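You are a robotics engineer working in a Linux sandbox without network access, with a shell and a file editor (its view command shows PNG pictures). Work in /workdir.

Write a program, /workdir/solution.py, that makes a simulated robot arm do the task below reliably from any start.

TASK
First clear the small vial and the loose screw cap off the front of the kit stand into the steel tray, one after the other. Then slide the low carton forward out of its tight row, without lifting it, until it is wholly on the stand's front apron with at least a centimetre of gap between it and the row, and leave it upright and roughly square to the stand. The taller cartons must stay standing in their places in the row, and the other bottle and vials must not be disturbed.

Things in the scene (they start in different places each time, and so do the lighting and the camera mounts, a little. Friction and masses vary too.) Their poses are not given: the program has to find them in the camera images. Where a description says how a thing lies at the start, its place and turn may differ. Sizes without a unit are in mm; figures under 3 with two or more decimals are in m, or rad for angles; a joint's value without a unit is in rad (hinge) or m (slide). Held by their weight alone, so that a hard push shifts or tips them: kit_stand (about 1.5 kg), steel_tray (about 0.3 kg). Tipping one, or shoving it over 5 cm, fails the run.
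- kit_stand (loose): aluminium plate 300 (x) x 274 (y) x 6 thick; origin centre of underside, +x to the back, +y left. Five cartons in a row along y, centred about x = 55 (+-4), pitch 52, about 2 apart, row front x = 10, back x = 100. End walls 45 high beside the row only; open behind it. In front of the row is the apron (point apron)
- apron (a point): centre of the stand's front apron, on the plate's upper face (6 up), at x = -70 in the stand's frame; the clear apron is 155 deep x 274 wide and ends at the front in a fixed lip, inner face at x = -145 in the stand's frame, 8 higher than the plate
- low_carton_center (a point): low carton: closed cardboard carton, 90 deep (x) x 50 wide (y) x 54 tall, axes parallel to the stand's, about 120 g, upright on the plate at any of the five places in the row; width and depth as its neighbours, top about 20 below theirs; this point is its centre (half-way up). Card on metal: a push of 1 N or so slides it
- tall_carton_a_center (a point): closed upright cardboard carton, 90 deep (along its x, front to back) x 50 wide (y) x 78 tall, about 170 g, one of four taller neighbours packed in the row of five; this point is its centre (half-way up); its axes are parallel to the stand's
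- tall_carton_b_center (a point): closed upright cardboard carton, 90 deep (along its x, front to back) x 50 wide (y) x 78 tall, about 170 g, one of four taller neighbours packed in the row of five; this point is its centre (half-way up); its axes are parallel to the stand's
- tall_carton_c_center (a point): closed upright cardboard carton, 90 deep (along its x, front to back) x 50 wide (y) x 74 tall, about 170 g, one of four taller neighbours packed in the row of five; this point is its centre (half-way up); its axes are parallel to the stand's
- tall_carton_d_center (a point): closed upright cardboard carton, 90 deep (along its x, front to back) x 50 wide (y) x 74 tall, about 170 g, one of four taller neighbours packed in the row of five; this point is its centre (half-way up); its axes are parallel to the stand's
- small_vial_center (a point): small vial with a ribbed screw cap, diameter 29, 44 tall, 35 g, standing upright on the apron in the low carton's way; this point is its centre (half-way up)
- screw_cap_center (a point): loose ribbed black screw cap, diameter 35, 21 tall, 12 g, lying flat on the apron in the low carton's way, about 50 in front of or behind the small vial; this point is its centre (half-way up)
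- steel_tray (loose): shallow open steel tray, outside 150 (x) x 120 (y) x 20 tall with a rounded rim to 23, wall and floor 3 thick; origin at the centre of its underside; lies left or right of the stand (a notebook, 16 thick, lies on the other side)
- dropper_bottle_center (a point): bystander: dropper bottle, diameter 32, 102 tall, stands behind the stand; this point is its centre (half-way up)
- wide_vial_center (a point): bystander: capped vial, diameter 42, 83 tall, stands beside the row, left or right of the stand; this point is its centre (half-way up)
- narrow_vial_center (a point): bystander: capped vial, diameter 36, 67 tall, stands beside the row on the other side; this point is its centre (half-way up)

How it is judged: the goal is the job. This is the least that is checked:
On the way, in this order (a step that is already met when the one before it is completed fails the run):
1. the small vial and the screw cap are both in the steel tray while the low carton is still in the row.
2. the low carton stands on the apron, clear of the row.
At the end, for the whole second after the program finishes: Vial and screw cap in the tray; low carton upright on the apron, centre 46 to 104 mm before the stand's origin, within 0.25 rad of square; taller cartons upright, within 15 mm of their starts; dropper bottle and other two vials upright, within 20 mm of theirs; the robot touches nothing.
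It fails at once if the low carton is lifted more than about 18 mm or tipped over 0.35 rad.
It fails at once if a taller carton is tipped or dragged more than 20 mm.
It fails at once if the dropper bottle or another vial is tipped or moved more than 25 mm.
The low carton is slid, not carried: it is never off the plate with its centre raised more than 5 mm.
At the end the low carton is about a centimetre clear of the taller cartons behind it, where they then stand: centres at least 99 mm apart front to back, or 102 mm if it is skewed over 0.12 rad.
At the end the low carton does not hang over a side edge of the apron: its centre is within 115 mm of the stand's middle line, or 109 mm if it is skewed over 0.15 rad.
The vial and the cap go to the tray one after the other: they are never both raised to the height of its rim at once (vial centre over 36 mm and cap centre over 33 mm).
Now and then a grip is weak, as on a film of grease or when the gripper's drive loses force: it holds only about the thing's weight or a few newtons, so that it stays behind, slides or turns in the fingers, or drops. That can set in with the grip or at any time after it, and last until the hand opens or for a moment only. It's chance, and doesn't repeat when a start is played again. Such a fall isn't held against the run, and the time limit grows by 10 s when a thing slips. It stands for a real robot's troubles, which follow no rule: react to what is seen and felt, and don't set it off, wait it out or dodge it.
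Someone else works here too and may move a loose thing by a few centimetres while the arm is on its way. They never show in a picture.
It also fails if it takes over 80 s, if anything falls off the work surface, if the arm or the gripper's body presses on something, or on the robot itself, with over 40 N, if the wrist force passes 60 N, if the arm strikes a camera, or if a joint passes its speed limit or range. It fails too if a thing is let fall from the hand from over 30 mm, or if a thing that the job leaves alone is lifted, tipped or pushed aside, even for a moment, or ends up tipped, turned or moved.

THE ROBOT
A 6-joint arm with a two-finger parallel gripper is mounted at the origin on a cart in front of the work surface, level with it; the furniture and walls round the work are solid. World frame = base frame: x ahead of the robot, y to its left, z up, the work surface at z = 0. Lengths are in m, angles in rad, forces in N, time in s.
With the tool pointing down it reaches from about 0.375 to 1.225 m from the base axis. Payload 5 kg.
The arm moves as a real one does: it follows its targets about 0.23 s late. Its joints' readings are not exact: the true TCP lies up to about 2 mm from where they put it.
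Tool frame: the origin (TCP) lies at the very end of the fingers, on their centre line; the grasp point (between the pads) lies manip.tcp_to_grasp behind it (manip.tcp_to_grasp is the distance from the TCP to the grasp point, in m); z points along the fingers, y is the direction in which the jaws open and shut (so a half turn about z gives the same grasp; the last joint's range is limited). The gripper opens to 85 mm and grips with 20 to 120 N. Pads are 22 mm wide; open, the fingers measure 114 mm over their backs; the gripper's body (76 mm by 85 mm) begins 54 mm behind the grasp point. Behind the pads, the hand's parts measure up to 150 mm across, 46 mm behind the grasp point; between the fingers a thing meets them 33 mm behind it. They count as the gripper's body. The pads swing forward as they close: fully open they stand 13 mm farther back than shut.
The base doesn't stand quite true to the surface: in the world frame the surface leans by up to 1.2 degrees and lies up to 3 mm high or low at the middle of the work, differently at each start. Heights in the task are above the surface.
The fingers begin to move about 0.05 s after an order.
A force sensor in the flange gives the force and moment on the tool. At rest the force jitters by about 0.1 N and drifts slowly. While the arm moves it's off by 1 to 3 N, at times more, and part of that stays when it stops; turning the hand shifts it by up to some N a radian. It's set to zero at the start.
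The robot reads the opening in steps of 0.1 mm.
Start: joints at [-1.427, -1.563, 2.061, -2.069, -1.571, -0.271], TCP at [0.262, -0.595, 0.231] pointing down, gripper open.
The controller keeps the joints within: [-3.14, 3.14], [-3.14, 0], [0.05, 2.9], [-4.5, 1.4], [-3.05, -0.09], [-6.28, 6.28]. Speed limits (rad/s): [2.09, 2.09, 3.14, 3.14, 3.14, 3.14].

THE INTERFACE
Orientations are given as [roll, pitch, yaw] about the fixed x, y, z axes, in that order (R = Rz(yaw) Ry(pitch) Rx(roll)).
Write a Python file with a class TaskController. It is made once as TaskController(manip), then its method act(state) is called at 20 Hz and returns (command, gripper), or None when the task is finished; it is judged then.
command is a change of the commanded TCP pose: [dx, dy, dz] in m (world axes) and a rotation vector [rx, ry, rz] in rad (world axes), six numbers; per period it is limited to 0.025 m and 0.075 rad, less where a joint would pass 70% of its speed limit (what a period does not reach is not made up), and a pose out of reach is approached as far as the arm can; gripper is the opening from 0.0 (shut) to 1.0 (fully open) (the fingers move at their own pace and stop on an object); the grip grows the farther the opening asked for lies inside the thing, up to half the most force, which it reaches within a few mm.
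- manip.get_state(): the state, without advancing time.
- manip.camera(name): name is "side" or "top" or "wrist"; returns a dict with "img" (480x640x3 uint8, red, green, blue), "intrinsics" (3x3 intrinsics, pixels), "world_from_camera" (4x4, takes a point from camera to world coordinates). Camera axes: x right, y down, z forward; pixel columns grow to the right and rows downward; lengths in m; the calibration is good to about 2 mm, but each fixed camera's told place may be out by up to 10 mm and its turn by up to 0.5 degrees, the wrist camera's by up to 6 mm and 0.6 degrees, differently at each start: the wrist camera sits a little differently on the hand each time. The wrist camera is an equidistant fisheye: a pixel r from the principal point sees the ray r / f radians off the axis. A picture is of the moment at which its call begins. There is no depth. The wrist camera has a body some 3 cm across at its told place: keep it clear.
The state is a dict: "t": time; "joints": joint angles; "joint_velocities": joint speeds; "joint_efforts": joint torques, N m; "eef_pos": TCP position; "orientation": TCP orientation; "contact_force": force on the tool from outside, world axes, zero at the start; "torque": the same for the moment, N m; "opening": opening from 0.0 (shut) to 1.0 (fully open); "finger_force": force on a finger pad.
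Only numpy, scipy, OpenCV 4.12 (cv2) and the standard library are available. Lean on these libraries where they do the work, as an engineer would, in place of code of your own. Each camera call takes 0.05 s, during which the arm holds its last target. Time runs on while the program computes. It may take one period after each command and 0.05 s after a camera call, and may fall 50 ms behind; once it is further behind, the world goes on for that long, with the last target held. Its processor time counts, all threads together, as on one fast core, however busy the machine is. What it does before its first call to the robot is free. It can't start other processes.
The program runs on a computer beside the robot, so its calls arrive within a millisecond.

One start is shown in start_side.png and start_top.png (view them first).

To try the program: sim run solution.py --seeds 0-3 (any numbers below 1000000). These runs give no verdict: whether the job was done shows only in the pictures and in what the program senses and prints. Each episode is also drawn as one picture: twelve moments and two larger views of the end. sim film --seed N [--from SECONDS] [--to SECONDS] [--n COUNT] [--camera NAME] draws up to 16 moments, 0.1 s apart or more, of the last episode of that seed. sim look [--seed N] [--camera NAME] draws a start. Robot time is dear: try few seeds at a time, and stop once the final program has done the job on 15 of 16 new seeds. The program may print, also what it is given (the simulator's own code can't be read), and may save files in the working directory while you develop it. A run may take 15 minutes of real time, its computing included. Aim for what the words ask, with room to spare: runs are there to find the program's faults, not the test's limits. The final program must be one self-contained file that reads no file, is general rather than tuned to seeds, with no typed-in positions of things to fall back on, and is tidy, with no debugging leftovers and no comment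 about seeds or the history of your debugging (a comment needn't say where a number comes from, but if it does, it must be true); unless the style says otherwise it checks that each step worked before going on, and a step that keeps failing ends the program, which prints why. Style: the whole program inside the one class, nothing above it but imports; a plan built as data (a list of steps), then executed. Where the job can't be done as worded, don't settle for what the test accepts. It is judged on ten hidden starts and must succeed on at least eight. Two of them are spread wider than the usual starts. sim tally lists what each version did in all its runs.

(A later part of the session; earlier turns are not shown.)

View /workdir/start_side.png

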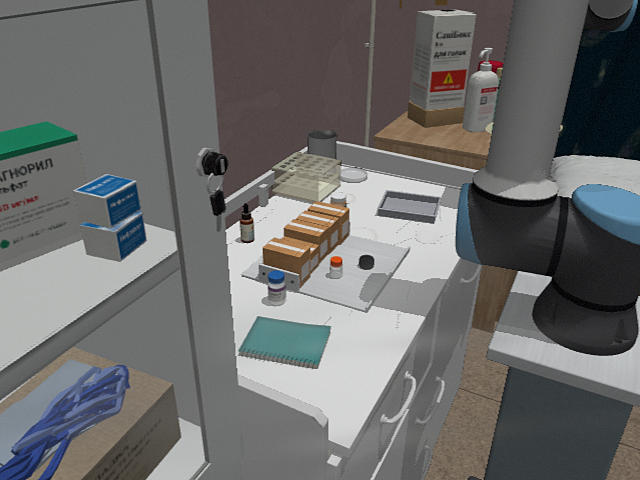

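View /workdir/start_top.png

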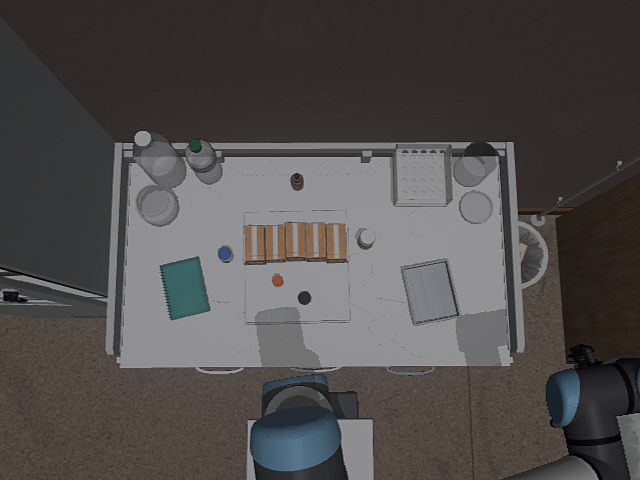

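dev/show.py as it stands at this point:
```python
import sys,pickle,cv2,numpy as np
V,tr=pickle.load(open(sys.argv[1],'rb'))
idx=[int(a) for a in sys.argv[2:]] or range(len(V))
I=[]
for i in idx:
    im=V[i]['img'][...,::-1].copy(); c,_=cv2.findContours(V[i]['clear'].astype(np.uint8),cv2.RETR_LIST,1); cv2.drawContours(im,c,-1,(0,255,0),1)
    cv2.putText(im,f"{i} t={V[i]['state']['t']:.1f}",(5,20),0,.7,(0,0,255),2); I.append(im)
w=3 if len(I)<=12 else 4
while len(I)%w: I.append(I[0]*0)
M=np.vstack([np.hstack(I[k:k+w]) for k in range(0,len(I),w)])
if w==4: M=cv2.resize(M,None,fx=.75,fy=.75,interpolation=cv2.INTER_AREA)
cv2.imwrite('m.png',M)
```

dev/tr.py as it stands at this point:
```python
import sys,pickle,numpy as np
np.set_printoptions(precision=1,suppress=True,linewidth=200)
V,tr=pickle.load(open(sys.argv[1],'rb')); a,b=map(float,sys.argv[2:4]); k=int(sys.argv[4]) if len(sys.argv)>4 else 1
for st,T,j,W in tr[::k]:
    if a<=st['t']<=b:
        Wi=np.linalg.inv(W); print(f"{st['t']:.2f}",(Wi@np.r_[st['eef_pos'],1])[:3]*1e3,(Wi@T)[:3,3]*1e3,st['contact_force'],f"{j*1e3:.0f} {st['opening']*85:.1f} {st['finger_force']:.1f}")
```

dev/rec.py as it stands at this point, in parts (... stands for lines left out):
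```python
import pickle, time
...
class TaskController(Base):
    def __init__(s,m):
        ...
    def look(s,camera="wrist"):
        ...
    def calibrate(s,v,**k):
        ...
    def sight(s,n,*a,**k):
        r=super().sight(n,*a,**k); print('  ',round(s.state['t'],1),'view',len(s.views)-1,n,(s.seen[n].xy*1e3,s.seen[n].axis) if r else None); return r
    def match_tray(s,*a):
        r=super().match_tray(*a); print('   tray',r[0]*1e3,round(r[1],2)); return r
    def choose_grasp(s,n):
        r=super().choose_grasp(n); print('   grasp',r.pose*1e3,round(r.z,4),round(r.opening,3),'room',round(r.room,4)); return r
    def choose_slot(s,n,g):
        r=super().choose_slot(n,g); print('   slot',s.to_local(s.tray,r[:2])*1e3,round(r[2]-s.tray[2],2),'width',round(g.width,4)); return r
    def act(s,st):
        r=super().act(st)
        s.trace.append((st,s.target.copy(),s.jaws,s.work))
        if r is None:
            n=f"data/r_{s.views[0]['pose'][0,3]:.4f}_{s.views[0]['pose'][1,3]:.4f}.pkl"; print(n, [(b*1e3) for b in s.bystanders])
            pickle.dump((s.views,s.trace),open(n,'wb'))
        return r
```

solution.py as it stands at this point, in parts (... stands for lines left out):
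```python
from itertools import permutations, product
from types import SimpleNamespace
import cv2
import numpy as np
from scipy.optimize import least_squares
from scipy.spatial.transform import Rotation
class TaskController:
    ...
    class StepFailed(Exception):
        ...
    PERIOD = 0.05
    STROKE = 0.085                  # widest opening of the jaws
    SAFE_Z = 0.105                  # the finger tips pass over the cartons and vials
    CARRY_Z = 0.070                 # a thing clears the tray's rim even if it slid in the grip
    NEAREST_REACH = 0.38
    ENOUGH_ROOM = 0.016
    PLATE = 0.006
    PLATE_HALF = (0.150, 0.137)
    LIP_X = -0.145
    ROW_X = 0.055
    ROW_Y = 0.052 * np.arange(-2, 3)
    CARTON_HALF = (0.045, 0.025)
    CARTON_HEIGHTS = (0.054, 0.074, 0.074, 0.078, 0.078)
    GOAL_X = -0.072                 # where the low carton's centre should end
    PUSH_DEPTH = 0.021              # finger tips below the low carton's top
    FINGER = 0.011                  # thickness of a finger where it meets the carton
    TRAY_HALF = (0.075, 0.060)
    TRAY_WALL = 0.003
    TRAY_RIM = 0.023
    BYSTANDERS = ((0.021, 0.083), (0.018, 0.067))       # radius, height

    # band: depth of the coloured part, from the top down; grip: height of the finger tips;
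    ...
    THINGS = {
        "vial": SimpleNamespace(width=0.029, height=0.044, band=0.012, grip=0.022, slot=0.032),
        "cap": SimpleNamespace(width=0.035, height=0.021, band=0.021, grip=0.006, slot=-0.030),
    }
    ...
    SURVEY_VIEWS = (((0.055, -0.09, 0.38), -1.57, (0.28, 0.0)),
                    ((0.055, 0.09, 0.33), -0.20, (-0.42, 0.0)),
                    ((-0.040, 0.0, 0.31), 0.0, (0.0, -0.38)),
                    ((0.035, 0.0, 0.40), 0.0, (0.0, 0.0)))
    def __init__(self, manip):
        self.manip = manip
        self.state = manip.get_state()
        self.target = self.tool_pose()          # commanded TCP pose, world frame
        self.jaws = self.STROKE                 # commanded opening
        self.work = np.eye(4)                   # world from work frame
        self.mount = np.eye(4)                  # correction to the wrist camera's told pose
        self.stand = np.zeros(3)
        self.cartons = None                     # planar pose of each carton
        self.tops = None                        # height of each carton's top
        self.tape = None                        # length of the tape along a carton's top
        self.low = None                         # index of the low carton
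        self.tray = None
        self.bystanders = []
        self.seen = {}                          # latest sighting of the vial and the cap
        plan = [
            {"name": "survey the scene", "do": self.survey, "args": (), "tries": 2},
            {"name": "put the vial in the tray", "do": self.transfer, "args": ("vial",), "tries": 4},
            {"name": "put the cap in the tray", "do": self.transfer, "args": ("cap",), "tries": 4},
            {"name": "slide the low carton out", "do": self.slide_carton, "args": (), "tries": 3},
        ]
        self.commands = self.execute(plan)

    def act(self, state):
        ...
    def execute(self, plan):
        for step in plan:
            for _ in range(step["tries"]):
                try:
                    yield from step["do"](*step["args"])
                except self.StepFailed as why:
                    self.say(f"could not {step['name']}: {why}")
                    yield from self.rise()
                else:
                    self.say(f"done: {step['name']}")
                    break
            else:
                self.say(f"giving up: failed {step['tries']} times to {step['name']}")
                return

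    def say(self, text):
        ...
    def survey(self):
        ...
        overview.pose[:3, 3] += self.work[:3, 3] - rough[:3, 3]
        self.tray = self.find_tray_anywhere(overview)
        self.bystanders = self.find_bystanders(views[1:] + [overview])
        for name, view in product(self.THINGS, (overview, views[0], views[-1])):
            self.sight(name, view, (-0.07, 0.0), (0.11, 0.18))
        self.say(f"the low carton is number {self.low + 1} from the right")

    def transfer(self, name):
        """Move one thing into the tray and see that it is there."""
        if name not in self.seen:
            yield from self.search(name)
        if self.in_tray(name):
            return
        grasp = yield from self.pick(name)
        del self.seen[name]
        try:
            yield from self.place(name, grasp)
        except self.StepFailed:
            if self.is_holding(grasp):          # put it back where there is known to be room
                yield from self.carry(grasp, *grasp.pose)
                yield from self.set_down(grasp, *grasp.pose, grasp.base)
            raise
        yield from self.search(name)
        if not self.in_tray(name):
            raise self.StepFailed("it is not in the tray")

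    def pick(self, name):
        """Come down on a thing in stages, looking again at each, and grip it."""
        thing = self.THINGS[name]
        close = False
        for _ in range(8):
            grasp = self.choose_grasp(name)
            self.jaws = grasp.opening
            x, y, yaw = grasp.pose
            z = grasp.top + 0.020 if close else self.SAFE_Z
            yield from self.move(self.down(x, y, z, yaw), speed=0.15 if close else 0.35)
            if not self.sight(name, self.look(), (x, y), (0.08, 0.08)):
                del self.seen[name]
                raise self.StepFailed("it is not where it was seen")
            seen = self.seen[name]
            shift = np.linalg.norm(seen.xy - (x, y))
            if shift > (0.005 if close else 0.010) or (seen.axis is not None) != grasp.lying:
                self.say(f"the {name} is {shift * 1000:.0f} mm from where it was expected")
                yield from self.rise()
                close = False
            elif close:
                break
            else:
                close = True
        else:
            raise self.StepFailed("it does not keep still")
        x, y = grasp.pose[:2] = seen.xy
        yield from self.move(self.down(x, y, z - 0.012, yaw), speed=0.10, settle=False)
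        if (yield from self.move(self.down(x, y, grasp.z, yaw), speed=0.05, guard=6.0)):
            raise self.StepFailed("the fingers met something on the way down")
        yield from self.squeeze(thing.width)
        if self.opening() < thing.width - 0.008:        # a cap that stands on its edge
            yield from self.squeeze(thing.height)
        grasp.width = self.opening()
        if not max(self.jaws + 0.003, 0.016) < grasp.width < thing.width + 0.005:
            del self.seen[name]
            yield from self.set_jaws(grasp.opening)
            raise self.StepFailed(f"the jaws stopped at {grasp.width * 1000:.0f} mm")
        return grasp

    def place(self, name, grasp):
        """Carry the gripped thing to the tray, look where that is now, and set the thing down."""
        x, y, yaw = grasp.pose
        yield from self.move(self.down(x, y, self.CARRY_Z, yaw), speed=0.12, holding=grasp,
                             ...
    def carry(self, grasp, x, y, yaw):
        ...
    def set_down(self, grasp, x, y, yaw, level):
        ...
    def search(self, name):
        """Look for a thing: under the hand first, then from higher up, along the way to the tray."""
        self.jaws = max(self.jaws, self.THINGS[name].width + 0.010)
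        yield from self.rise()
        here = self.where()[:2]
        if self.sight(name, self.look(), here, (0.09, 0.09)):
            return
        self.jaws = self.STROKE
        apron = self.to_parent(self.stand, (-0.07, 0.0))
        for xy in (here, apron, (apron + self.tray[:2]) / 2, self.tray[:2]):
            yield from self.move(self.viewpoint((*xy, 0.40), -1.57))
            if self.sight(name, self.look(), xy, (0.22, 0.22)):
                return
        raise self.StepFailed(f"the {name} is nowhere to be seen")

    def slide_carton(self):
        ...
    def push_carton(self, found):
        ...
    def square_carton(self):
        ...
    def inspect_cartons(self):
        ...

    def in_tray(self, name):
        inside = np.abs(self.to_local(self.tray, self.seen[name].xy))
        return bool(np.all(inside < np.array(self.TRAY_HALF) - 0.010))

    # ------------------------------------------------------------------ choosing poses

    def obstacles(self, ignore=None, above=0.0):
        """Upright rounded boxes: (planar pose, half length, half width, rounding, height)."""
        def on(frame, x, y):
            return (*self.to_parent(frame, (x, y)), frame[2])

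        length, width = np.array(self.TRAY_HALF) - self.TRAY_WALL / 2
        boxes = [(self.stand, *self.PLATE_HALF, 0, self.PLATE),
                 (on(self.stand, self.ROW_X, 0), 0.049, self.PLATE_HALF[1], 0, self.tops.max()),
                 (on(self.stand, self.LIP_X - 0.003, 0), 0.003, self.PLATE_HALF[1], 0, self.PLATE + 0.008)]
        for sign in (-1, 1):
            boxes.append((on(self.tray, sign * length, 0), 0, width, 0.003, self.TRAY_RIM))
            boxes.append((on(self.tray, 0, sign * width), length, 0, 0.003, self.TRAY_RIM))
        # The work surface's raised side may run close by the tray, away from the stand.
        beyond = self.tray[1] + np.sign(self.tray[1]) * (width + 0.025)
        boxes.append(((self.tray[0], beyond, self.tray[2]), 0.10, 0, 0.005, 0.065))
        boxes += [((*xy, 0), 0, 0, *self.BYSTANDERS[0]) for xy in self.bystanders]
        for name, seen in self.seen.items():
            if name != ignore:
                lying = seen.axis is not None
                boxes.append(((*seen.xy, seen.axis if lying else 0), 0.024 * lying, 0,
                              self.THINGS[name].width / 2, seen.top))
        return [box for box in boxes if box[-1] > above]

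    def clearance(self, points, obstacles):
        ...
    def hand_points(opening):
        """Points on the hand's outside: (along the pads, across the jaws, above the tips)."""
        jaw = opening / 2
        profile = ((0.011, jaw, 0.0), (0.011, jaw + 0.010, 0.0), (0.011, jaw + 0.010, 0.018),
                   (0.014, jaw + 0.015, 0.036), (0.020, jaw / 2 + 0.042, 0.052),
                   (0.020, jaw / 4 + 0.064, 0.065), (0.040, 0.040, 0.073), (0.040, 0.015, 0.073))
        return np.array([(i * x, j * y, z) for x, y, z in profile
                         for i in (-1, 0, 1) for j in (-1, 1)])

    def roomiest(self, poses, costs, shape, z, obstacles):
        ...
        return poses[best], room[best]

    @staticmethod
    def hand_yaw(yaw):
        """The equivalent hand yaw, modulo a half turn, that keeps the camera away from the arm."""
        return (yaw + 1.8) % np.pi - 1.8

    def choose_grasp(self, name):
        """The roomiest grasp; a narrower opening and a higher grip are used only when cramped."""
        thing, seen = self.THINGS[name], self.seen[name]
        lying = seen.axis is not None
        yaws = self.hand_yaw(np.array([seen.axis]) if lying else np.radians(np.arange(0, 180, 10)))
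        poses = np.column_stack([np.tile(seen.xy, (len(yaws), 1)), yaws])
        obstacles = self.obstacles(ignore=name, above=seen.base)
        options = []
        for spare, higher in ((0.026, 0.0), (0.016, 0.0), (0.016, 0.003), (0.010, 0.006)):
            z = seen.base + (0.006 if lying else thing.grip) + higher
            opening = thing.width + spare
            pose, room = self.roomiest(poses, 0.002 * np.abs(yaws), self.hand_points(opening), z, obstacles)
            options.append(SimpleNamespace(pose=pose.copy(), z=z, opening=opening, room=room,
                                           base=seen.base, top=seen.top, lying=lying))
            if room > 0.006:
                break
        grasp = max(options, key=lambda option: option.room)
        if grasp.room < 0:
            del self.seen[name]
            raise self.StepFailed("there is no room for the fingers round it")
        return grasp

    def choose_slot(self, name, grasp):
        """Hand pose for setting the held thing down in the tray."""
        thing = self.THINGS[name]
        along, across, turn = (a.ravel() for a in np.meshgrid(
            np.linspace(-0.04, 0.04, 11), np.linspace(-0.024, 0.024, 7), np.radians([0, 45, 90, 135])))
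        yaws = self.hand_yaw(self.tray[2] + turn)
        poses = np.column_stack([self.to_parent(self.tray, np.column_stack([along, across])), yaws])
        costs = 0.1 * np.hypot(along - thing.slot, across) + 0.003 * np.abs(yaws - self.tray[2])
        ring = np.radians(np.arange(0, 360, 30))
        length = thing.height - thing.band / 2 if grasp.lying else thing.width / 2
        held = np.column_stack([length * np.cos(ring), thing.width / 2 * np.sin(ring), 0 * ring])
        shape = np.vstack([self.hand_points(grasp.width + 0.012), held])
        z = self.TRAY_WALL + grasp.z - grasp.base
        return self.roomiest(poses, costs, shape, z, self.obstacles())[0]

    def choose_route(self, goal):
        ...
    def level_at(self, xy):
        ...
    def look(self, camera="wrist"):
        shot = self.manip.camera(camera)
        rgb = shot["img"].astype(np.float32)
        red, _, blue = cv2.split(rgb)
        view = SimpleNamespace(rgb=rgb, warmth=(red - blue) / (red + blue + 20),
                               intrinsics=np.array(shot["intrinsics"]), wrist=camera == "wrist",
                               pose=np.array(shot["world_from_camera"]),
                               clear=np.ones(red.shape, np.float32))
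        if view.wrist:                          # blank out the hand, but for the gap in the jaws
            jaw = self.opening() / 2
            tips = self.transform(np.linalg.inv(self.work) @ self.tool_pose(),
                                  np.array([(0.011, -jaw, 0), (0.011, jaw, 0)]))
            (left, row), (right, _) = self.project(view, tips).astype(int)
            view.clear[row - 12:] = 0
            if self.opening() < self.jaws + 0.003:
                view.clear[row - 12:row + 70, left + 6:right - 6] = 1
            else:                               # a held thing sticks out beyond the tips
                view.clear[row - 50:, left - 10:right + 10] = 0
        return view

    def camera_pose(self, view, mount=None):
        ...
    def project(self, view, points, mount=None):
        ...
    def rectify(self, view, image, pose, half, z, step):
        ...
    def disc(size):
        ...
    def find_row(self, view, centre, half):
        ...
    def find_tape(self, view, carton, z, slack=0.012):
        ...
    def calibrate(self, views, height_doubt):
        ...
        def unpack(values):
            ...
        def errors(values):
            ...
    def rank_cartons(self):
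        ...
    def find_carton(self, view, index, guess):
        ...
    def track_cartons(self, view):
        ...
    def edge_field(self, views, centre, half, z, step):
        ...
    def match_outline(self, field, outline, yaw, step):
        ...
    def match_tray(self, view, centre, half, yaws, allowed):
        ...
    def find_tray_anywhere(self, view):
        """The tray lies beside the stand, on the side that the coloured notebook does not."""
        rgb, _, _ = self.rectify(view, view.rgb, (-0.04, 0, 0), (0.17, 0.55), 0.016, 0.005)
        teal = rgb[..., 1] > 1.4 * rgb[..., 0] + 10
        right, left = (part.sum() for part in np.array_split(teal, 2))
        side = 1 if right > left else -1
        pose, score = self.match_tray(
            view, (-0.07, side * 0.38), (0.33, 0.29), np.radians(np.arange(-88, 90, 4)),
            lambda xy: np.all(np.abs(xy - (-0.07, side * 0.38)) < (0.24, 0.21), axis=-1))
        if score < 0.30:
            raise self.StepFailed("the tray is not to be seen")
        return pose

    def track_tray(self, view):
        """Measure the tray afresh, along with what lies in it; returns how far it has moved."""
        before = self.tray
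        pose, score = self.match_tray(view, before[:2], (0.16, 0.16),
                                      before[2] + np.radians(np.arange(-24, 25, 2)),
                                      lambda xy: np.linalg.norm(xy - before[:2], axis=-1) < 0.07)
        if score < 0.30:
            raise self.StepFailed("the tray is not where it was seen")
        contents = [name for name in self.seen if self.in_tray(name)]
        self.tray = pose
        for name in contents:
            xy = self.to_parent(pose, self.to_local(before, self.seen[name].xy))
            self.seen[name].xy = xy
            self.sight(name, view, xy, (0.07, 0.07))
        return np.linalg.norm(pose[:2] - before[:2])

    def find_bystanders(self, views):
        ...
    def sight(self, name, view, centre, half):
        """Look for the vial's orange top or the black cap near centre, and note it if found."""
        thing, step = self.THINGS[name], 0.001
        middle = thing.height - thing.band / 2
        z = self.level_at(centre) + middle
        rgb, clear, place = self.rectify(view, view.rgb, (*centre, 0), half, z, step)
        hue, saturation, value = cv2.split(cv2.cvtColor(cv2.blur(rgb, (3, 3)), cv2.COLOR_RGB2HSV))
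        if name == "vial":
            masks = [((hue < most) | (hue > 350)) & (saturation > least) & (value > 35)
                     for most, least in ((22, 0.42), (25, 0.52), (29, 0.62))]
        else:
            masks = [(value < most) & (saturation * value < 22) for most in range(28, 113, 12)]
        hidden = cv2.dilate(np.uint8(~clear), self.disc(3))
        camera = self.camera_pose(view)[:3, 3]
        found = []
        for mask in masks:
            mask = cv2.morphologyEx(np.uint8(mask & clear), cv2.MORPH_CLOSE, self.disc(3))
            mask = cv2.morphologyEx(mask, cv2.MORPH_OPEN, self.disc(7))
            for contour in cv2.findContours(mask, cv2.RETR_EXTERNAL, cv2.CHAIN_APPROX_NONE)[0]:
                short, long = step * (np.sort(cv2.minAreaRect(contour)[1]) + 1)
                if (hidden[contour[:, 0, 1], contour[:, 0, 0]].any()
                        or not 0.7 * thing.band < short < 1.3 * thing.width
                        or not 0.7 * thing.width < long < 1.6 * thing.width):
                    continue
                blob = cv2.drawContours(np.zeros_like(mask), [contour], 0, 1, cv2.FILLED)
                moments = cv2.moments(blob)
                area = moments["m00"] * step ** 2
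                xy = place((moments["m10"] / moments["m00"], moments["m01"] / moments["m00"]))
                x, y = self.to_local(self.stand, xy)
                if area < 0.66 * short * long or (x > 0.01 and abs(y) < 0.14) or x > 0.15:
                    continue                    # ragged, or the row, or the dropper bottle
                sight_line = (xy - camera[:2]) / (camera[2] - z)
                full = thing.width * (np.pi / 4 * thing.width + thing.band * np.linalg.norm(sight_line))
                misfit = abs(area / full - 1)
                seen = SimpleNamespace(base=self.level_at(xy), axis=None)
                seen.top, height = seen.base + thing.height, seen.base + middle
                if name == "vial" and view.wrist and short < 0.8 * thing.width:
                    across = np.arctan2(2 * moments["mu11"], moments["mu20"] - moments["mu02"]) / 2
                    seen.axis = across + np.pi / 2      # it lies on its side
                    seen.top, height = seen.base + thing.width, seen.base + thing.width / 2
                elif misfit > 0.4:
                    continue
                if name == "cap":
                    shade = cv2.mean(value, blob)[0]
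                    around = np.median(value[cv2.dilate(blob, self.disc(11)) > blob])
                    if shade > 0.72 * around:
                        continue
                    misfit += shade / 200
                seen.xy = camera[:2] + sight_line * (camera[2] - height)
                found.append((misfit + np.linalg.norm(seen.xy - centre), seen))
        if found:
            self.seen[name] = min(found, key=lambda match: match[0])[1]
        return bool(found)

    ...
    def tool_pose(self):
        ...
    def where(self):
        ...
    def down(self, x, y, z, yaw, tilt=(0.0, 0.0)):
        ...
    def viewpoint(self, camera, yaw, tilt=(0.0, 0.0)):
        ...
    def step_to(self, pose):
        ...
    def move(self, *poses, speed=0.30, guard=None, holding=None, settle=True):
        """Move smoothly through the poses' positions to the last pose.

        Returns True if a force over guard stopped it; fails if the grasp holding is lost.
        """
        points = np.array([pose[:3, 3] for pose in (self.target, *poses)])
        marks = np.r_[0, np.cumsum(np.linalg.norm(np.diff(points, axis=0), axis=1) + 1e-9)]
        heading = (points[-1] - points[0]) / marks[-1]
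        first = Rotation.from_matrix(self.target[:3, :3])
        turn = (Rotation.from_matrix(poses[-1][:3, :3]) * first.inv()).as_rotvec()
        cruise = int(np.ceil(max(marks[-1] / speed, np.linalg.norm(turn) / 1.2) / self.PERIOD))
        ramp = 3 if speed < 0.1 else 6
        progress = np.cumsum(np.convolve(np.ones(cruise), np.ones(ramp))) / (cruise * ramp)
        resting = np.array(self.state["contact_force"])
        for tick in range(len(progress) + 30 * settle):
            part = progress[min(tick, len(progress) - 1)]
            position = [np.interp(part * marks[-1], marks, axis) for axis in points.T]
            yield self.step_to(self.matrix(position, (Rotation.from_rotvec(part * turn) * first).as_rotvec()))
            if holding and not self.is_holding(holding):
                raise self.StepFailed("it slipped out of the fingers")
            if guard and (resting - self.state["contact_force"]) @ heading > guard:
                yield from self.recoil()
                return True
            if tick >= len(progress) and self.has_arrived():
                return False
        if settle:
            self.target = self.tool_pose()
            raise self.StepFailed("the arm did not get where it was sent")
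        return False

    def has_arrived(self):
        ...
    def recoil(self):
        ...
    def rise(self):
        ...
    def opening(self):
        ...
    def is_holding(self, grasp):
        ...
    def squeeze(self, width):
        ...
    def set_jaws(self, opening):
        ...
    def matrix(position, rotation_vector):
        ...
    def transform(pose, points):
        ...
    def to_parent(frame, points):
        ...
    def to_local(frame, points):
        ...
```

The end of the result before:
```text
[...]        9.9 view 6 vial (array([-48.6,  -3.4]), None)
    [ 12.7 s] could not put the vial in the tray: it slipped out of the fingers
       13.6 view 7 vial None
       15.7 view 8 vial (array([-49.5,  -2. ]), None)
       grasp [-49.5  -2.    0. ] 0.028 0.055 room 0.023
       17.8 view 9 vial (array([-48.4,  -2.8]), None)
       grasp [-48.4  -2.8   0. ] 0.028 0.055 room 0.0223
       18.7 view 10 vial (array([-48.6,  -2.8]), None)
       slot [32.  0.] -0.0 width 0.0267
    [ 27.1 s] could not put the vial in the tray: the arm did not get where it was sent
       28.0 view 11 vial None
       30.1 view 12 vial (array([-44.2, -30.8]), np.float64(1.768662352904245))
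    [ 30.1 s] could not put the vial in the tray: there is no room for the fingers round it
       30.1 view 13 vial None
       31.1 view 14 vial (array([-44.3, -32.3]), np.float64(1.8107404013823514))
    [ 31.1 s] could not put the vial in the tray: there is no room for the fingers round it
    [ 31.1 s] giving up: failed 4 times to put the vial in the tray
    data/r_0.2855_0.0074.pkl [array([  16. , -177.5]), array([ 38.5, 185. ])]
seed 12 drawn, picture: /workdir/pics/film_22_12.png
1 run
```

```bash
cd /workdir; python3 dev/show.py data/r_0.2980_-0.0170.pkl 7 8 10; cp m.png m1.png; python3 dev/show.py data/r_0.2855_0.0074.pkl 7 11 12;  python3 -c "
import cv2,numpy as np
cv2.imwrite('m.png',np.vstack([cv2.imread('m1.png'),cv2.imread('m.png')]))
import pickle
np.set_printoptions(precision=2,suppress=True)
V,tr=pickle.load(open('data/r_0.2980_-0.0170.pkl','rb'))
for s,T,j,W in tr[::4]:
    if 12<s['t']<18: print(round(s['t'],1),s['eef_pos'],T[:3,3],s['joints'],s['orientation'])
"; python3 dev/tr.py data/r_0.2855_0.0074.pkl 11.3 13.2
```

View /workdir/m.png

```text
12.1 [0.48 0.03 0.03] [0.48 0.03 0.02] [-0.33 -1.54  2.55 -2.59 -1.55 -0.35] [-3.13 -0.02  0.02]
12.2 [0.48 0.03 0.02] [0.48 0.03 0.02] [-0.33 -1.54  2.55 -2.59 -1.55 -0.35] [-3.13 -0.02  0.02]
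12.4 [0.48 0.03 0.03] [0.48 0.03 0.03] [-0.33 -1.54  2.55 -2.59 -1.55 -0.35] [-3.13 -0.02  0.02]
12.7 [0.48 0.03 0.03] [0.48 0.03 0.05] [-0.33 -1.56  2.54 -2.57 -1.55 -0.35] [-3.13 -0.02  0.02]
12.8 [0.48 0.03 0.05] [0.48 0.03 0.07] [-0.33 -1.6   2.53 -2.52 -1.55 -0.35] [-3.13 -0.02  0.02]
13.1 [0.48 0.03 0.06] [0.48 0.03 0.07] [-0.33 -1.63  2.52 -2.48 -1.55 -0.35] [-3.13 -0.03  0.02]
13.2 [0.48 0.03 0.07] [0.48 0.04 0.06] [-0.33 -1.65  2.54 -2.53 -1.54 -0.35] [-3.13 -0.07  0.02]
13.4 [0.48 0.04 0.06] [0.47 0.06 0.06] [-0.35 -1.67  2.64 -2.75 -1.48 -0.36] [-3.13 -0.22  0.02]
13.7 [0.48 0.05 0.06] [0.47 0.07 0.06] [-0.38 -1.62  2.77 -3.11 -1.4  -0.36] [-3.13 -0.43  0.02]
13.8 [0.48 0.06 0.05] [0.47 0.08 0.06] [-0.4  -1.47  2.86 -3.52 -1.33 -0.34] [-3.13 -0.6   0.02]
14.1 [0.48 0.07 0.06] [0.47 0.08 0.06] [-0.39 -1.34  2.89 -3.77 -1.31 -0.32] [-3.13 -0.69  0.02]
14.2 [0.48 0.08 0.06] [0.47 0.08 0.06] [-0.39 -1.31  2.9  -3.83 -1.3  -0.31] [-3.13 -0.71  0.02]
14.4 [0.48 0.08 0.06] [0.47 0.08 0.06] [-0.39 -1.3   2.9  -3.84 -1.3  -0.31] [-3.13 -0.72  0.02]
14.7 [0.48 0.08 0.06] [0.47 0.08 0.06] [-0.39 -1.3   2.9  -3.84 -1.3  -0.31] [-3.13 -0.72  0.02]
14.8 [0.48 0.08 0.06] [0.47 0.08 0.06] [-0.39 -1.3   2.9  -3.84 -1.3  -0.31] [-3.13 -0.72  0.02]
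15.1 [0.48 0.08 0.06] [0.47 0.08 0.06] [-0.39 -1.3   2.9  -3.84 -1.3  -0.31] [-3.13 -0.72  0.02]
15.2 [0.48 0.08 0.06] [0.47 0.08 0.06] [-0.39 -1.3   2.9  -3.84 -1.3  -0.31] [-3.13 -0.72  0.02]
15.4 [0.48 0.08 0.06] [0.48 0.07 0.06] [-0.39 -1.3   2.9  -3.84 -1.3  -0.31] [-3.13 -0.72  0.02]
15.7 [0.48 0.07 0.06] [0.48 0.06 0.06] [-0.38 -1.38  2.88 -3.7  -1.32 -0.32] [-3.13 -0.67  0.02]
15.8 [0.48 0.06 0.06] [0.48 0.04 0.07] [-0.37 -1.54  2.81 -3.35 -1.37 -0.34] [-3.13 -0.54  0.02]
16.1 [0.49 0.05 0.06] [0.48 0.03 0.07] [-0.35 -1.64  2.7  -2.95 -1.44 -0.35] [-3.13 -0.34  0.02]
16.2 [0.49 0.03 0.06] [0.48 0.03 0.07] [-0.34 -1.66  2.6  -2.66 -1.51 -0.35] [-3.13 -0.16  0.02]
16.4 [0.48 0.03 0.06] [0.48 0.03 0.07] [-0.33 -1.65  2.55 -2.55 -1.53 -0.35] [-3.13 -0.09  0.02]
16.6 [0.48 0.03 0.06] [0.48 0.03 0.07] [-0.33 -1.65  2.54 -2.53 -1.54 -0.35] [-3.13 -0.07  0.02]
16.9 [0.48 0.03 0.06] [0.48 0.03 0.07] [-0.33 -1.65  2.54 -2.52 -1.54 -0.35] [-3.13 -0.07  0.02]
17.1 [0.48 0.03 0.06] [0.48 0.03 0.07] [-0.33 -1.65  2.54 -2.52 -1.54 -0.35] [-3.13 -0.07  0.02]
17.2 [0.48 0.03 0.06] [0.48 0.03 0.07] [-0.33 -1.65  2.54 -2.52 -1.54 -0.35] [-3.13 -0.07  0.02]
17.4 [0.48 0.03 0.07] [0.48 0.03 0.07] [-0.33 -1.65  2.54 -2.52 -1.54 -0.35] [-3.13 -0.07  0.02]
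17.6 [0.48 0.03 0.06] [0.48 0.03 0.07] [-0.33 -1.65  2.54 -2.52 -1.54 -0.35] [-3.13 -0.07  0.02]
17.9 [0.48 0.03 0.07] [0.48 0.03 0.08] [-0.33 -1.65  2.54 -2.52 -1.54 -0.35] [-3.13 -0.07  0.02]
11.34 [-48.7  -3.4  29.8] [-48.6  -3.4  28. ] [-0.2 -1.5  0.2] 55 55.0 0.0
11.39 [-48.7  -3.4  29.2] [-48.6  -3.4  28. ] [-0.7 -1.1  0.4] 55 55.0 0.0
11.44 [-48.7  -3.4  28.8] [-48.6  -3.4  28. ] [-0.1 -1.7  0.8] 33 55.0 0.0
11.49 [-48.7  -3.4  28.5] [-48.6  -3.4  28. ] [-0.1 -1.8  0.9] 33 55.0 0.0
11.54 [-48.7  -3.4  28.3] [-48.6  -3.4  28. ] [ 0.5 -1.4  0.6] 31 49.1 0.0
11.59 [-48.7  -3.4  28.2] [-48.6  -3.4  28. ] [ 0.3 -1.2  1.3] 29 41.9 0.0
11.64 [-48.7  -3.4  28.1] [-48.6  -3.4  28. ] [ 0.4 -1.1  0.8] 27 34.4 0.0
11.69 [-48.7  -3.4  28.1] [-48.6  -3.4  28. ] [ 0.4 -1.1  0.9] 25 29.3 0.0
11.74 [-48.4  -3.4  28.2] [-48.6  -3.4  28. ] [-0.8 -0.5  5.5] 22 27.7 29.2
11.79 [-48.2  -3.5  28.3] [-48.6  -3.4  28. ] [-1.2 -0.   8.4] 19 26.7 58.5
11.84 [-48.2  -3.5  28.3] [-48.6  -3.4  28. ] [-1.3 -0.5  9. ] 19 26.7 58.6
11.89 [-48.2  -3.5  28.3] [-48.6  -3.4  28. ] [ 0.1 -0.7  6.3] 19 26.6 59.0
11.94 [-48.2  -3.5  28.3] [-48.6  -3.4  28. ] [ 0.  -0.6  7.3] 19 26.6 59.0
11.99 [-48.5  -3.4  28.2] [-48.6  -3.4  28. ] [ 0.6 -0.9  0.9] 19 28.4 10.0
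12.04 [-48.6  -3.4  28. ] [-48.6  -3.4  28. ] [ 0.6 -0.9  1.1] 19 28.6 2.6
12.09 [-48.6  -3.4  28. ] [-48.6  -3.4  28. ] [ 0.8 -0.9  1. ] 19 28.6 2.6
12.14 [-48.6  -3.4  28. ] [-48.6  -3.4  28.9] [ 0.6 -1.   1.3] 19 28.6 2.6
12.19 [-48.6  -3.4  28. ] [-48.6  -3.4  30.6] [ 0.6 -1.   1. ] 19 28.6 2.5
12.24 [-48.6  -3.4  28.1] [-48.6  -3.4  33.2] [ 0.7 -1.   0.4] 19 28.6 2.4
12.29 [-48.7  -3.4  28.3] [-48.6  -3.4  36.8] [ 0.8 -0.8  0.3] 19 28.6 2.4
12.34 [-48.7  -3.4  28.9] [-48.6  -3.4  41.1] [ 0.6 -0.9 -0.2] 19 28.6 2.3
12.39 [-48.8  -3.4  30.1] [-48.6  -3.4  46.4] [-0.1 -1.1 -0.5] 19 28.6 2.2
12.44 [-48.8  -3.4  31.9] [-48.6  -3.4  51.6] [ 0.  -1.1 -0.9] 19 28.6 2.0
12.49 [-48.8  -3.4  34.5] [-48.6  -3.4  56.9] [ 0.9 -0.5 -0.3] 19 28.6 1.7
12.54 [-48.7  -3.4  37.7] [-48.6  -3.4  61.2] [ 0.5 -0.4 -0.1] 19 28.6 1.3
12.59 [-48.7  -3.4  41.6] [-48.6  -3.4  64.8] [-0.4  0.5 -0.6] 19 28.5 2.2
12.64 [-48.6  -3.4  45.9] [-48.6  -3.4  67.4] [-0.2 -0.5 -1.1] 19 27.0 0.0
12.69 [-48.6  -3.4  50.3] [-48.6  -3.4  69.1] [-0.4 -0.1 -0.3] 19 24.5 0.0
12.74 [-48.5  -3.4  54.5] [-48.6  -3.4  70.6] [-0.4 -0.1  0. ] 19 19.2 0.0
12.79 [-48.5  -3.4  58.3] [-48.6  -3.4  73.6] [-0.1 -0.6  0.3] 19 19.0 0.0
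12.84 [-48.4  -3.4  61.6] [-48.6  -3.4  78.1] [-0.2 -0.7  0.4] 19 19.0 0.0
12.89 [-48.5  -3.4  64.5] [-48.6  -3.4  84.1] [0.5 0.1 0.6] 19 19.0 0.0
12.94 [-48.5  -3.4  67.3] [-48.6  -3.4  90.1] [-0.3 -0.6 -0.6] 19 19.0 0.0
12.99 [-48.6  -3.4  70.5] [-48.6  -3.4  96. ] [ 0.7 -0.2 -1.3] 19 19.0 0.0
13.04 [-48.6  -3.4  74.3] [-48.6  -3.4 100.5] [ 0.8 -0.7 -0.7] 19 19.0 0.0
13.09 [-48.6  -3.4  78.7] [-48.6  -3.4 103.5] [-0.1 -0.8  0.2] 19 19.0 0.0
13.14 [-48.5  -3.4  83.5] [-48.6  -3.4 105. ] [-0.8 -0.2 -0.7] 19 19.0 0.0
13.19 [-48.5  -3.4  88.4] [-48.6  -3.4 105. ] [ 0.9 -1.2 -0.1] 19 19.0 0.0
```

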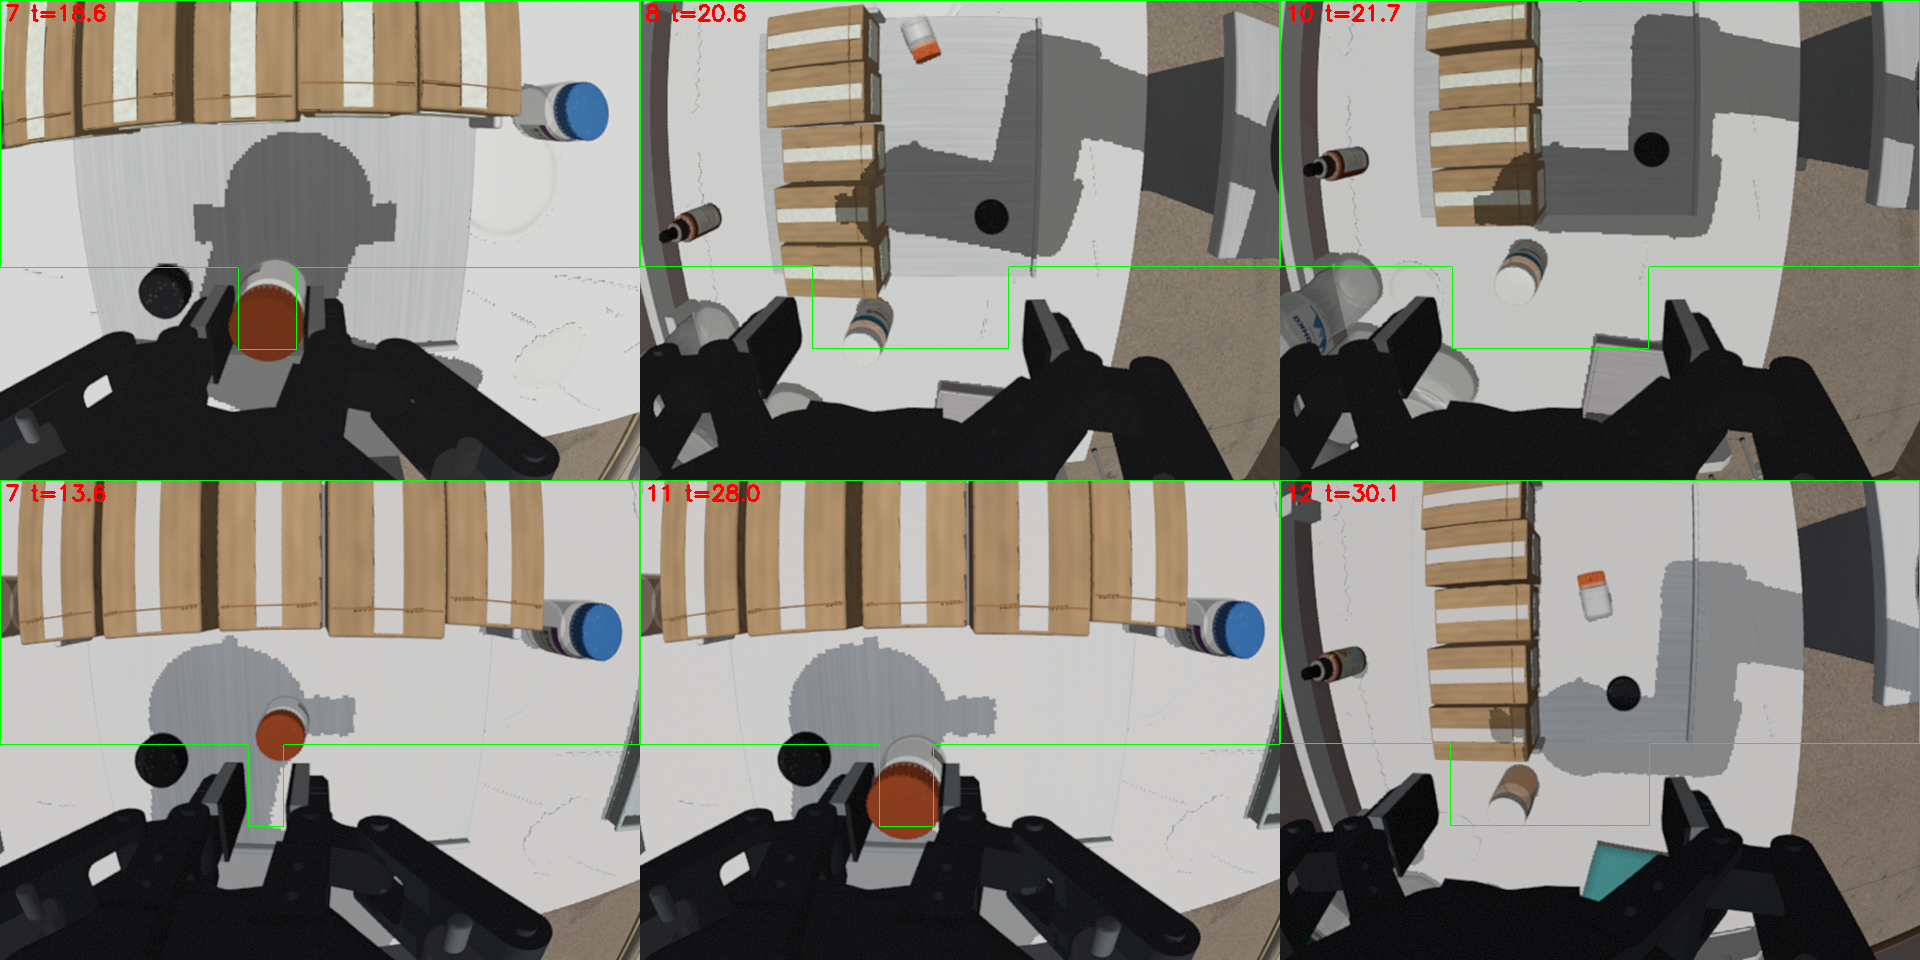

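```bash
cd /workdir; (sed -n 1,9p dev/edit1.py; cat <<'E'
rep("FINGER = 0.011 ","FINGER = 0.013 ")
rep("        self.seen = {} ","        self.grasp = None                       # how the thing in the hand is held\n        self.seen = {} ")
method('transfer','''
    def transfer(self, name):
        """Move one thing into the tray and see that it is there."""
        if not self.is_holding():
            self.grasp = None
            if name not in self.seen:
                yield from self.search(name)
            if self.in_tray(name):
                return
            yield from self.pick(name)
        yield from self.place(name)
        yield from self.search(name)
        if not self.in_tray(name):
            raise self.StepFailed("it is not in the tray")
''')
method('pick','''
    def pick(self, name):
        """Come down on a thing in stages, looking again at each, and grip it."""
        close = False
        for _ in range(8):
            expected = self.seen.pop(name)
            grasp = self.choose_grasp(name, expected)
            self.jaws = grasp.opening
            z = expected.top + 0.020 if close else self.SAFE_Z
            yield from self.move(self.down(*expected.xy, z, grasp.yaw), speed=0.15 if close else 0.35)
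            if not self.sight(name, self.look(), expected.xy, (0.09, 0.09)):
                raise self.StepFailed("it is not where it was seen")
            shift = np.linalg.norm(self.seen[name].xy - expected.xy)
            if shift > (0.005 if close else 0.010) or self.seen[name].lying != expected.lying:
                self.say(f"the {name} is {shift * 1000:.0f} mm from where it was expected")
                yield from self.rise()
                close = False
            elif close:
                break
            else:
                close = True
        else:
            raise self.StepFailed("it does not keep still")
        x, y = self.seen.pop(name).xy
        yield from self.move(self.down(x, y, z - 0.012, grasp.yaw), speed=0.10, settle=False)
        speed = 0.012 if expected.lying else 0.05       # a fallen thing's outline is less certain
        if (yield from self.move(self.down(x, y, grasp.z, grasp.yaw), speed=speed, guard=5.0)):
            raise self.StepFailed("the fingers met something on the way down")
        yield from self.squeeze(grasp.span)
        if self.opening() < self.jaws + 0.002:          # it may be narrower this way round
            thing = self.THINGS[name]
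            yield from self.squeeze(min(thing.width, thing.height))
        grasp.width = self.opening()
        if not max(self.jaws + 0.003, 0.016) < grasp.width < grasp.span + 0.005:
            yield from self.set_jaws(grasp.opening)
            raise self.StepFailed(f"the jaws stopped at {grasp.width * 1000:.0f} mm")
        self.grasp = grasp
''')
method('place','''
    def place(self, name):
        """Carry the gripped thing to the tray, look where that is now, and set the thing down."""
        x, y, _, yaw = self.where()
        yield from self.move(self.down(x, y, self.CARRY_Z, yaw), speed=0.12, settle=False)
        for _ in range(4):
            yaw = self.choose_slot(name)[2]
            lookout = self.to_parent((*self.tray[:2], yaw), (-0.015, 0))
            yield from self.carry(*lookout, yaw)
            shift = self.track_tray(self.look(), reach=0.07)
            if shift is None:
                yield from self.move(self.down(*lookout, 0.20, yaw), speed=0.18)
                if self.track_tray(self.look(), reach=0.14) is None:
                    raise self.StepFailed("the tray is not where it was seen")
            elif shift < 0.015:
                break
            else:
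                self.say(f"the tray is {shift * 1000:.0f} mm from where it was expected")
        else:
            raise self.StepFailed("the tray does not keep still")
        yield from self.set_down(*self.choose_slot(name))
''')
method('carry','''
    def carry(self, x, y, yaw):
        """Carry low and slowly, round the tall things, so that a slip does little harm."""
        route = [self.down(*xy, self.CARRY_Z, yaw) for xy in self.choose_route((x, y))]
        yield from self.move(*route, speed=0.18)
''')
method('set_down','''
    def set_down(self, x, y, yaw):
        """Lower and release; the last stretch is felt, as the thing may have slid in the grip."""
        grasp = self.grasp
        z = self.TRAY_WALL + grasp.above_base + 0.002
        slide = min(grasp.below_top - 0.004, 0.018)
        yield from self.move(self.down(x, y, self.CARRY_Z, yaw), speed=0.15)
        yield from self.move(self.down(x, y, z + slide, yaw), speed=0.09, settle=False)
        yield from self.move(self.down(x, y, z, yaw), speed=0.011, guard=4.0)
        self.grasp = None
        yield from self.set_jaws(grasp.width + 0.012)
''')
rep('''        self.jaws = max(self.jaws, self.THINGS[name].width + 0.010)
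        yield from self.rise()
''','''        yield from self.rise()
        yield from self.set_jaws(0.065)
''')
rep('''                lying = seen.axis is not None
                boxes.append(((*seen.xy, seen.axis if lying else 0), 0.024 * lying, 0,
                              self.THINGS[name].width / 2, seen.top))''','''                boxes.append(((*seen.xy, seen.axis), 0.012 * seen.lying, 0,
                              self.THINGS[name].width / 2, seen.top))''')
rep("def obstacles(self, ignore=None, above=0.0):","def obstacles(self, above=0.0):")
rep('''            if name != ignore:
                boxes.append(((*seen.xy, seen.axis), 0.012 * seen.lying, 0,
                              self.THINGS[name].width / 2, seen.top))''','''            radius = self.THINGS[name].width / 2
            boxes.append(((*seen.xy, seen.axis), radius * seen.lying, 0, radius, seen.top))''')
rep('''((0.011, jaw, 0.0), (0.011, jaw + 0.010, 0.0), (0.011, jaw + 0.010, 0.018),
                   (0.014, jaw + 0.015, 0.036), (0.020, jaw / 2 + 0.042, 0.052),
                   (0.020, jaw / 4 + 0.064, 0.065), (0.040, 0.040, 0.073), (0.040, 0.015, 0.073))''',
'''((0.011, jaw, 0.0), (0.011, jaw + 0.009, 0.0), (0.011, jaw + 0.013, 0.020),
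                   (0.014, jaw + 0.022, 0.036), (0.020, jaw + 0.033, 0.049),
                   (0.020, jaw / 2 + 0.054, 0.065), (0.040, 0.040, 0.073), (0.040, 0.015, 0.073))''')
method('choose_grasp','''
    def choose_grasp(self, name, seen):
        """The roomiest grasp; narrower openings and higher grips are used only when cramped."""
        thing = self.THINGS[name]
        if seen.lying:                          # across its axis, or else by its two ends
            ways = [(thing.width, np.array([seen.axis])), (thing.height, np.array([seen.axis + np.pi / 2]))]
        else:
            ways = [(thing.width, np.radians(np.arange(0, 180, 10)))]
        obstacles = self.obstacles(above=seen.base)
        options = []
        for (spare, higher), (span, yaws) in product(
                ((0.026, 0.0), (0.016, 0.0), (0.016, 0.003), (0.010, 0.006)), ways):
            yaws = self.hand_yaw(yaws)
            poses = np.column_stack([np.tile(seen.xy, (len(yaws), 1)), yaws])
            z = seen.base + (0.006 if seen.lying else thing.grip) + higher
            pose, room = self.roomiest(poses, 0.002 * np.abs(yaws), self.hand_points(span + spare),
                                       z, obstacles)
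            length = thing.width + thing.height - span if seen.lying else span
            options.append(SimpleNamespace(yaw=pose[2], z=z, span=span, length=length, room=room,
                                           opening=span + spare, above_base=z - seen.base,
                                           below_top=seen.top - z))
            if room > 0.006:
                break
        grasp = max(options, key=lambda option: option.room)
        if grasp.room < 0:
            raise self.StepFailed("there is no room for the fingers round it")
        return grasp
''')
rep('''    def choose_slot(self, name, grasp):
        """Hand pose for setting the held thing down in the tray."""
        thing = self.THINGS[name]''','''    def choose_slot(self, name):
        """Hand pose for setting the held thing down in the tray."""
        thing, grasp = self.THINGS[name], self.grasp''')
rep('''        length = thing.height - thing.band / 2 if grasp.lying else thing.width / 2
        held = np.column_stack([length * np.cos(ring), thing.width / 2 * np.sin(ring), 0 * ring])''',
'''        held = np.column_stack([grasp.length * np.cos(ring), grasp.span * np.sin(ring), 0 * ring]) / 2''')
rep("z = self.TRAY_WALL + grasp.z - grasp.base\n","z = self.TRAY_WALL + grasp.above_base\n")
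rep("if self.opening() < self.jaws + 0.003:\n                view","if self.grasp is None:\n                view")
rep('''    def track_tray(self, view):
        """Measure the tray afresh, along with what lies in it; returns how far it has moved."""''',
'''    def track_tray(self, view, reach):
        """Measure the tray afresh, with what lies in it; returns how far it has moved, or None."""''')
rep("before[:2], (0.16, 0.16),","before[:2], (reach + 0.09, reach + 0.09),")
rep("axis=-1) < 0.07)","axis=-1) < reach)")
rep('''        if score < 0.30:
            raise self.StepFailed("the tray is not where it was seen")''','''        if score < 0.30:
            return None''')
rep('''                seen = SimpleNamespace(base=self.level_at(xy), axis=None)
                seen.top, height = seen.base + thing.height, seen.base + middle
                if name == "vial" and view.wrist and short < 0.8 * thing.width:
                    across = np.arctan2(2 * moments["mu11"], moments["mu20"] - moments["mu02"]) / 2
                    seen.axis = across + np.pi / 2      # it lies on its side
                    seen.top, height = seen.base + thing.width, seen.base + thing.width / 2
                elif misfit > 0.4:
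                    continue
''','''                lying = name == "vial" and view.wrist and short < 0.8 * thing.width
                if misfit > 0.4 and not lying:
                    continue
''')
rep('''                seen.xy = camera[:2] + sight_line * (camera[2] - height)
                found.append((misfit + np.linalg.norm(seen.xy - centre), seen))
        if found:
            self.seen[name] = min(found, key=lambda match: match[0])[1]
        return bool(found)
''','''                base = self.level_at(xy)
                height, top = (thing.width / 2, thing.width) if lying else (middle, thing.height)
                across = np.arctan2(2 * moments["mu11"], moments["mu20"] - moments["mu02"]) / 2
                seen = SimpleNamespace(xy=camera[:2] + sight_line * (camera[2] - base - height), base=base,
                                       top=base + top, lying=lying, axis=across + np.pi / 2)
                found.append((misfit + np.linalg.norm(seen.xy - centre), seen))
        if not found:
            return False
        seen = self.seen[name] = min(found, key=lambda match: match[0])[1]
        if seen.lying:
            self.find_vial_body(view, seen)
        return True

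    def find_vial_body(self, view, seen):
        """Move a fallen vial's sighting from its orange top to its centre, by the body's outline."""
        vial, step = self.THINGS["vial"], 0.001
        radius, end = vial.width / 2, vial.height - vial.band / 2
        field, _ = self.edge_field([view], seen.xy, (0.05, 0.05), seen.base + radius, step)
        outline = np.array([(x, side * (radius - d), np.pi / 2) for x in np.arange(0.012, end, step)
                            for side in (-1, 1) for d in (0, 0.002)]
                           + [(end + d, y, 0) for y in np.arange(-0.010, 0.010, step) for d in (-0.002, 0.001)])
        middle = len(field) // 2
        seen.axis = max((seen.axis + side + turn for side in (0, np.pi) for turn in np.linspace(-0.3, 0.3, 13)),
                        key=lambda yaw: self.match_outline(field, outline, yaw, step)[middle, middle])
        seen.xy = self.to_parent((*seen.xy, seen.axis), (end - vial.height / 2, 0))
''')
method('move','''
    def move(self, *poses, speed=0.30, guard=None, settle=True):
        """Move through the poses' positions to the last pose; True if a force over guard stopped it."""
        resting = np.array(self.state["contact_force"])
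        heading = poses[-1][:3, 3] - self.target[:3, 3]
        heading /= np.linalg.norm(heading) + 1e-9
        for _ in range(3):
            path = self.trajectory(poses, speed)
            for tick, pose in enumerate(path + path[-1:] * (20 * settle)):
                yield self.step_to(pose)
                if self.grasp and not self.is_holding():
                    raise self.StepFailed("it slipped out of the fingers")
                if guard and (resting - self.state["contact_force"]) @ heading > guard:
                    yield from self.recoil()
                    return True
                if tick + 1 >= len(path) and (not settle or self.has_arrived()):
                    return False
            # The controller cut the motion short, so go on from where the hand really is.
            self.target, poses = self.tool_pose(), poses[-1:]
        raise self.StepFailed("the arm did not get where it was sent")

    def trajectory(self, poses, speed):
        """One target per period from the present one through the poses, easing in and out."""
        points = np.array([pose[:3, 3] for pose in (self.target, *poses)])
        marks = np.r_[0, np.cumsum(np.linalg.norm(np.diff(points, axis=0), axis=1) + 1e-9)]
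        first = Rotation.from_matrix(self.target[:3, :3])
        turn = (Rotation.from_matrix(poses[-1][:3, :3]) * first.inv()).as_rotvec()
        cruise = int(np.ceil(max(marks[-1] / speed, np.linalg.norm(turn) / 1.2) / self.PERIOD))
        ramp = 3 if speed < 0.1 else 6
        progress = np.cumsum(np.convolve(np.ones(cruise), np.ones(ramp))) / (cruise * ramp)
        return [self.matrix([np.interp(part * marks[-1], marks, axis) for axis in points.T],
                            (Rotation.from_rotvec(part * turn) * first).as_rotvec()) for part in progress]
''')
method('is_holding','''
    def is_holding(self):
        return bool(self.grasp) and self.opening() > max(self.grasp.width - 0.005, self.jaws + 0.001)
''')
rep('''                    yield from self.rise()
                else:
                    self.say(f"done''','''                    if not self.is_holding():
                        self.grasp = None
                else:
                    self.say(f"done''')
rep('''                try:
                    yield from step''','''                try:
                    yield from self.rise()
                    yield from step''')
rep('''        if not self.is_holding():
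            self.grasp = None
            if name not in''','''        if self.grasp is None:
            if name not in''')
open('solution.py','w').write(s)
E
) > dev/edit2.py; python3 dev/edit2.py
python3 - <<'E'
s=open('dev/rec.py').read()
s=s.replace("def choose_grasp(s,n):","def choose_grasp(s,n,k):").replace("choose_grasp(n); print('   grasp',r.pose*1e3,","choose_grasp(n,k); print('   grasp',round(r.yaw,2),r.span,")
s=s.replace("def choose_slot(s,n,g):","def choose_slot(s,n):").replace("choose_slot(n,g)","choose_slot(n); g=s.grasp").replace("s.seen[n].axis) if r","s.seen[n].lying and round(float(s.seen[n].axis),2)) if r")
s=s.replace("print(n, [","print(n, 'q3max',max(t[0]['joints'][2] for t in s.trace),[")
open('dev/rec.py','w').write(s)
E
cat > dev/off6.py <<'E'
import sys,glob,pickle,time,numpy as np,cv2
sys.path.insert(0,'.')
from solution import TaskController as TC
np.set_printoptions(precision=2,suppress=True,linewidth=200)
class M:
    def get_state(s): return s.st
    def camera(s,n): return s.c
for f,idx in (('data/r_0.2980_-0.0170.pkl',(8,11)),('data/r_0.2855_0.0074.pkl',(12,14))):
    V,tr=pickle.load(open(f,'rb')); m=M(); m.st=V[0]['state']; t=TC(m)
    for i in idx:
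        v=V[i]; t.work,t.mount,t.tray,t.state=v['work'],v['mount'],v['tray'],v['state']; m.c=dict(img=v['img'],intrinsics=v['K'],world_from_camera=v['pose'])
        mo=TC.match_outline; sc=[]
        t.match_outline=lambda *a:(lambda r:(sc.append(r[50,50]),r)[1])(mo(t,*a))
        t.sight('vial',t.look(),(-.07,0),(.22,.22)); print(t.seen['vial'],np.array(sc).reshape(2,-1),sep='\n')
for f in glob.glob('data/r_*'):
    V,tr=pickle.load(open(f,'rb')); print(f,tr[-1][3][:2,3],[round(max(s['joints'][2] for s,*_ in tr if a<s['t']<b),2) for a,b in ((0,7),(7,80))])
E
python3 dev/off6.py
```

```text
namespace(xy=array([-0.03, -0.11]), base=0.006, top=0.035, lying=np.True_, axis=np.float64(5.076970651272896))
[[-0.   -0.   -0.01 -0.01 -0.01 -0.01 -0.01 -0.01 -0.01 -0.01 -0.01 -0.   -0.  ]
 [ 0.07  0.12  0.18  0.24  0.32  0.39  0.42  0.4   0.31  0.23  0.16  0.09  0.06]]
namespace(xy=array([-0.03, -0.11]), base=0.006, top=0.035, lying=np.True_, axis=np.float64(5.064454326142636))
[[ 0.    0.    0.    0.   -0.   -0.01 -0.01 -0.01 -0.01 -0.01 -0.01 -0.   -0.  ]
 [-0.01  0.05  0.12  0.22  0.3   0.38  0.43  0.42  0.36  0.28  0.19  0.13  0.09]]
namespace(xy=array([-0.05, -0.02]), base=0.006, top=0.035, lying=np.True_, axis=np.float64(1.8002361400494689))
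[[ 0.02  0.06  0.14  0.23  0.36  0.48  0.59  0.6   0.53  0.41  0.28  0.16  0.08]
 [-0.   -0.   -0.   -0.   -0.   -0.   -0.   -0.    0.    0.    0.    0.   -0.  ]]
namespace(xy=array([-0.05, -0.02]), base=0.006, top=0.035, lying=np.True_, axis=np.float64(1.7914930643600657))
[[ 0.05  0.13  0.22  0.34  0.47  0.56  0.58  0.51  0.4   0.29  0.17  0.08  0.02]
 [ 0.    0.    0.    0.    0.    0.    0.    0.    0.    0.   -0.   -0.   -0.  ]]
data/r_0.2855_0.0074.pkl [0.56 0.02] [np.float64(2.6), np.float64(2.9)]
data/r_0.2907_0.0080.pkl [ 0.54 -0.06] [np.float64(2.65), np.float64(2.63)]
data/r_0.3152_0.0258.pkl [ 0.57 -0.04] [np.float64(2.59), np.float64(2.53)]
data/r_0.3335_0.0201.pkl [0.55 0.01] [np.float64(2.62), np.float64(2.6)]
data/r_0.3046_-0.0243.pkl [ 0.5  -0.12] [np.float64(2.68), np.float64(2.63)]
data/r_0.2980_-0.0170.pkl [0.55 0.05] [np.float64(2.62), np.float64(2.9)]
data/r_0.3476_0.0052.pkl [0.54 0.02] [np.float64(2.63), np.float64(2.58)]
data/r_0.3523_0.0037.pkl [0.53 0.04] [np.float64(2.66), np.float64(2.62)]
data/r_0.3044_-0.0416.pkl [0.56 0.13] [np.float64(2.53), np.float64(2.63)]
data/r_0.2993_0.0141.pkl [0.53 0.06] [np.float64(2.64), np.float64(2.58)]
data/r_0.3098_-0.0302.pkl [0.56 0.08] [np.float64(2.55), np.float64(2.61)]
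```

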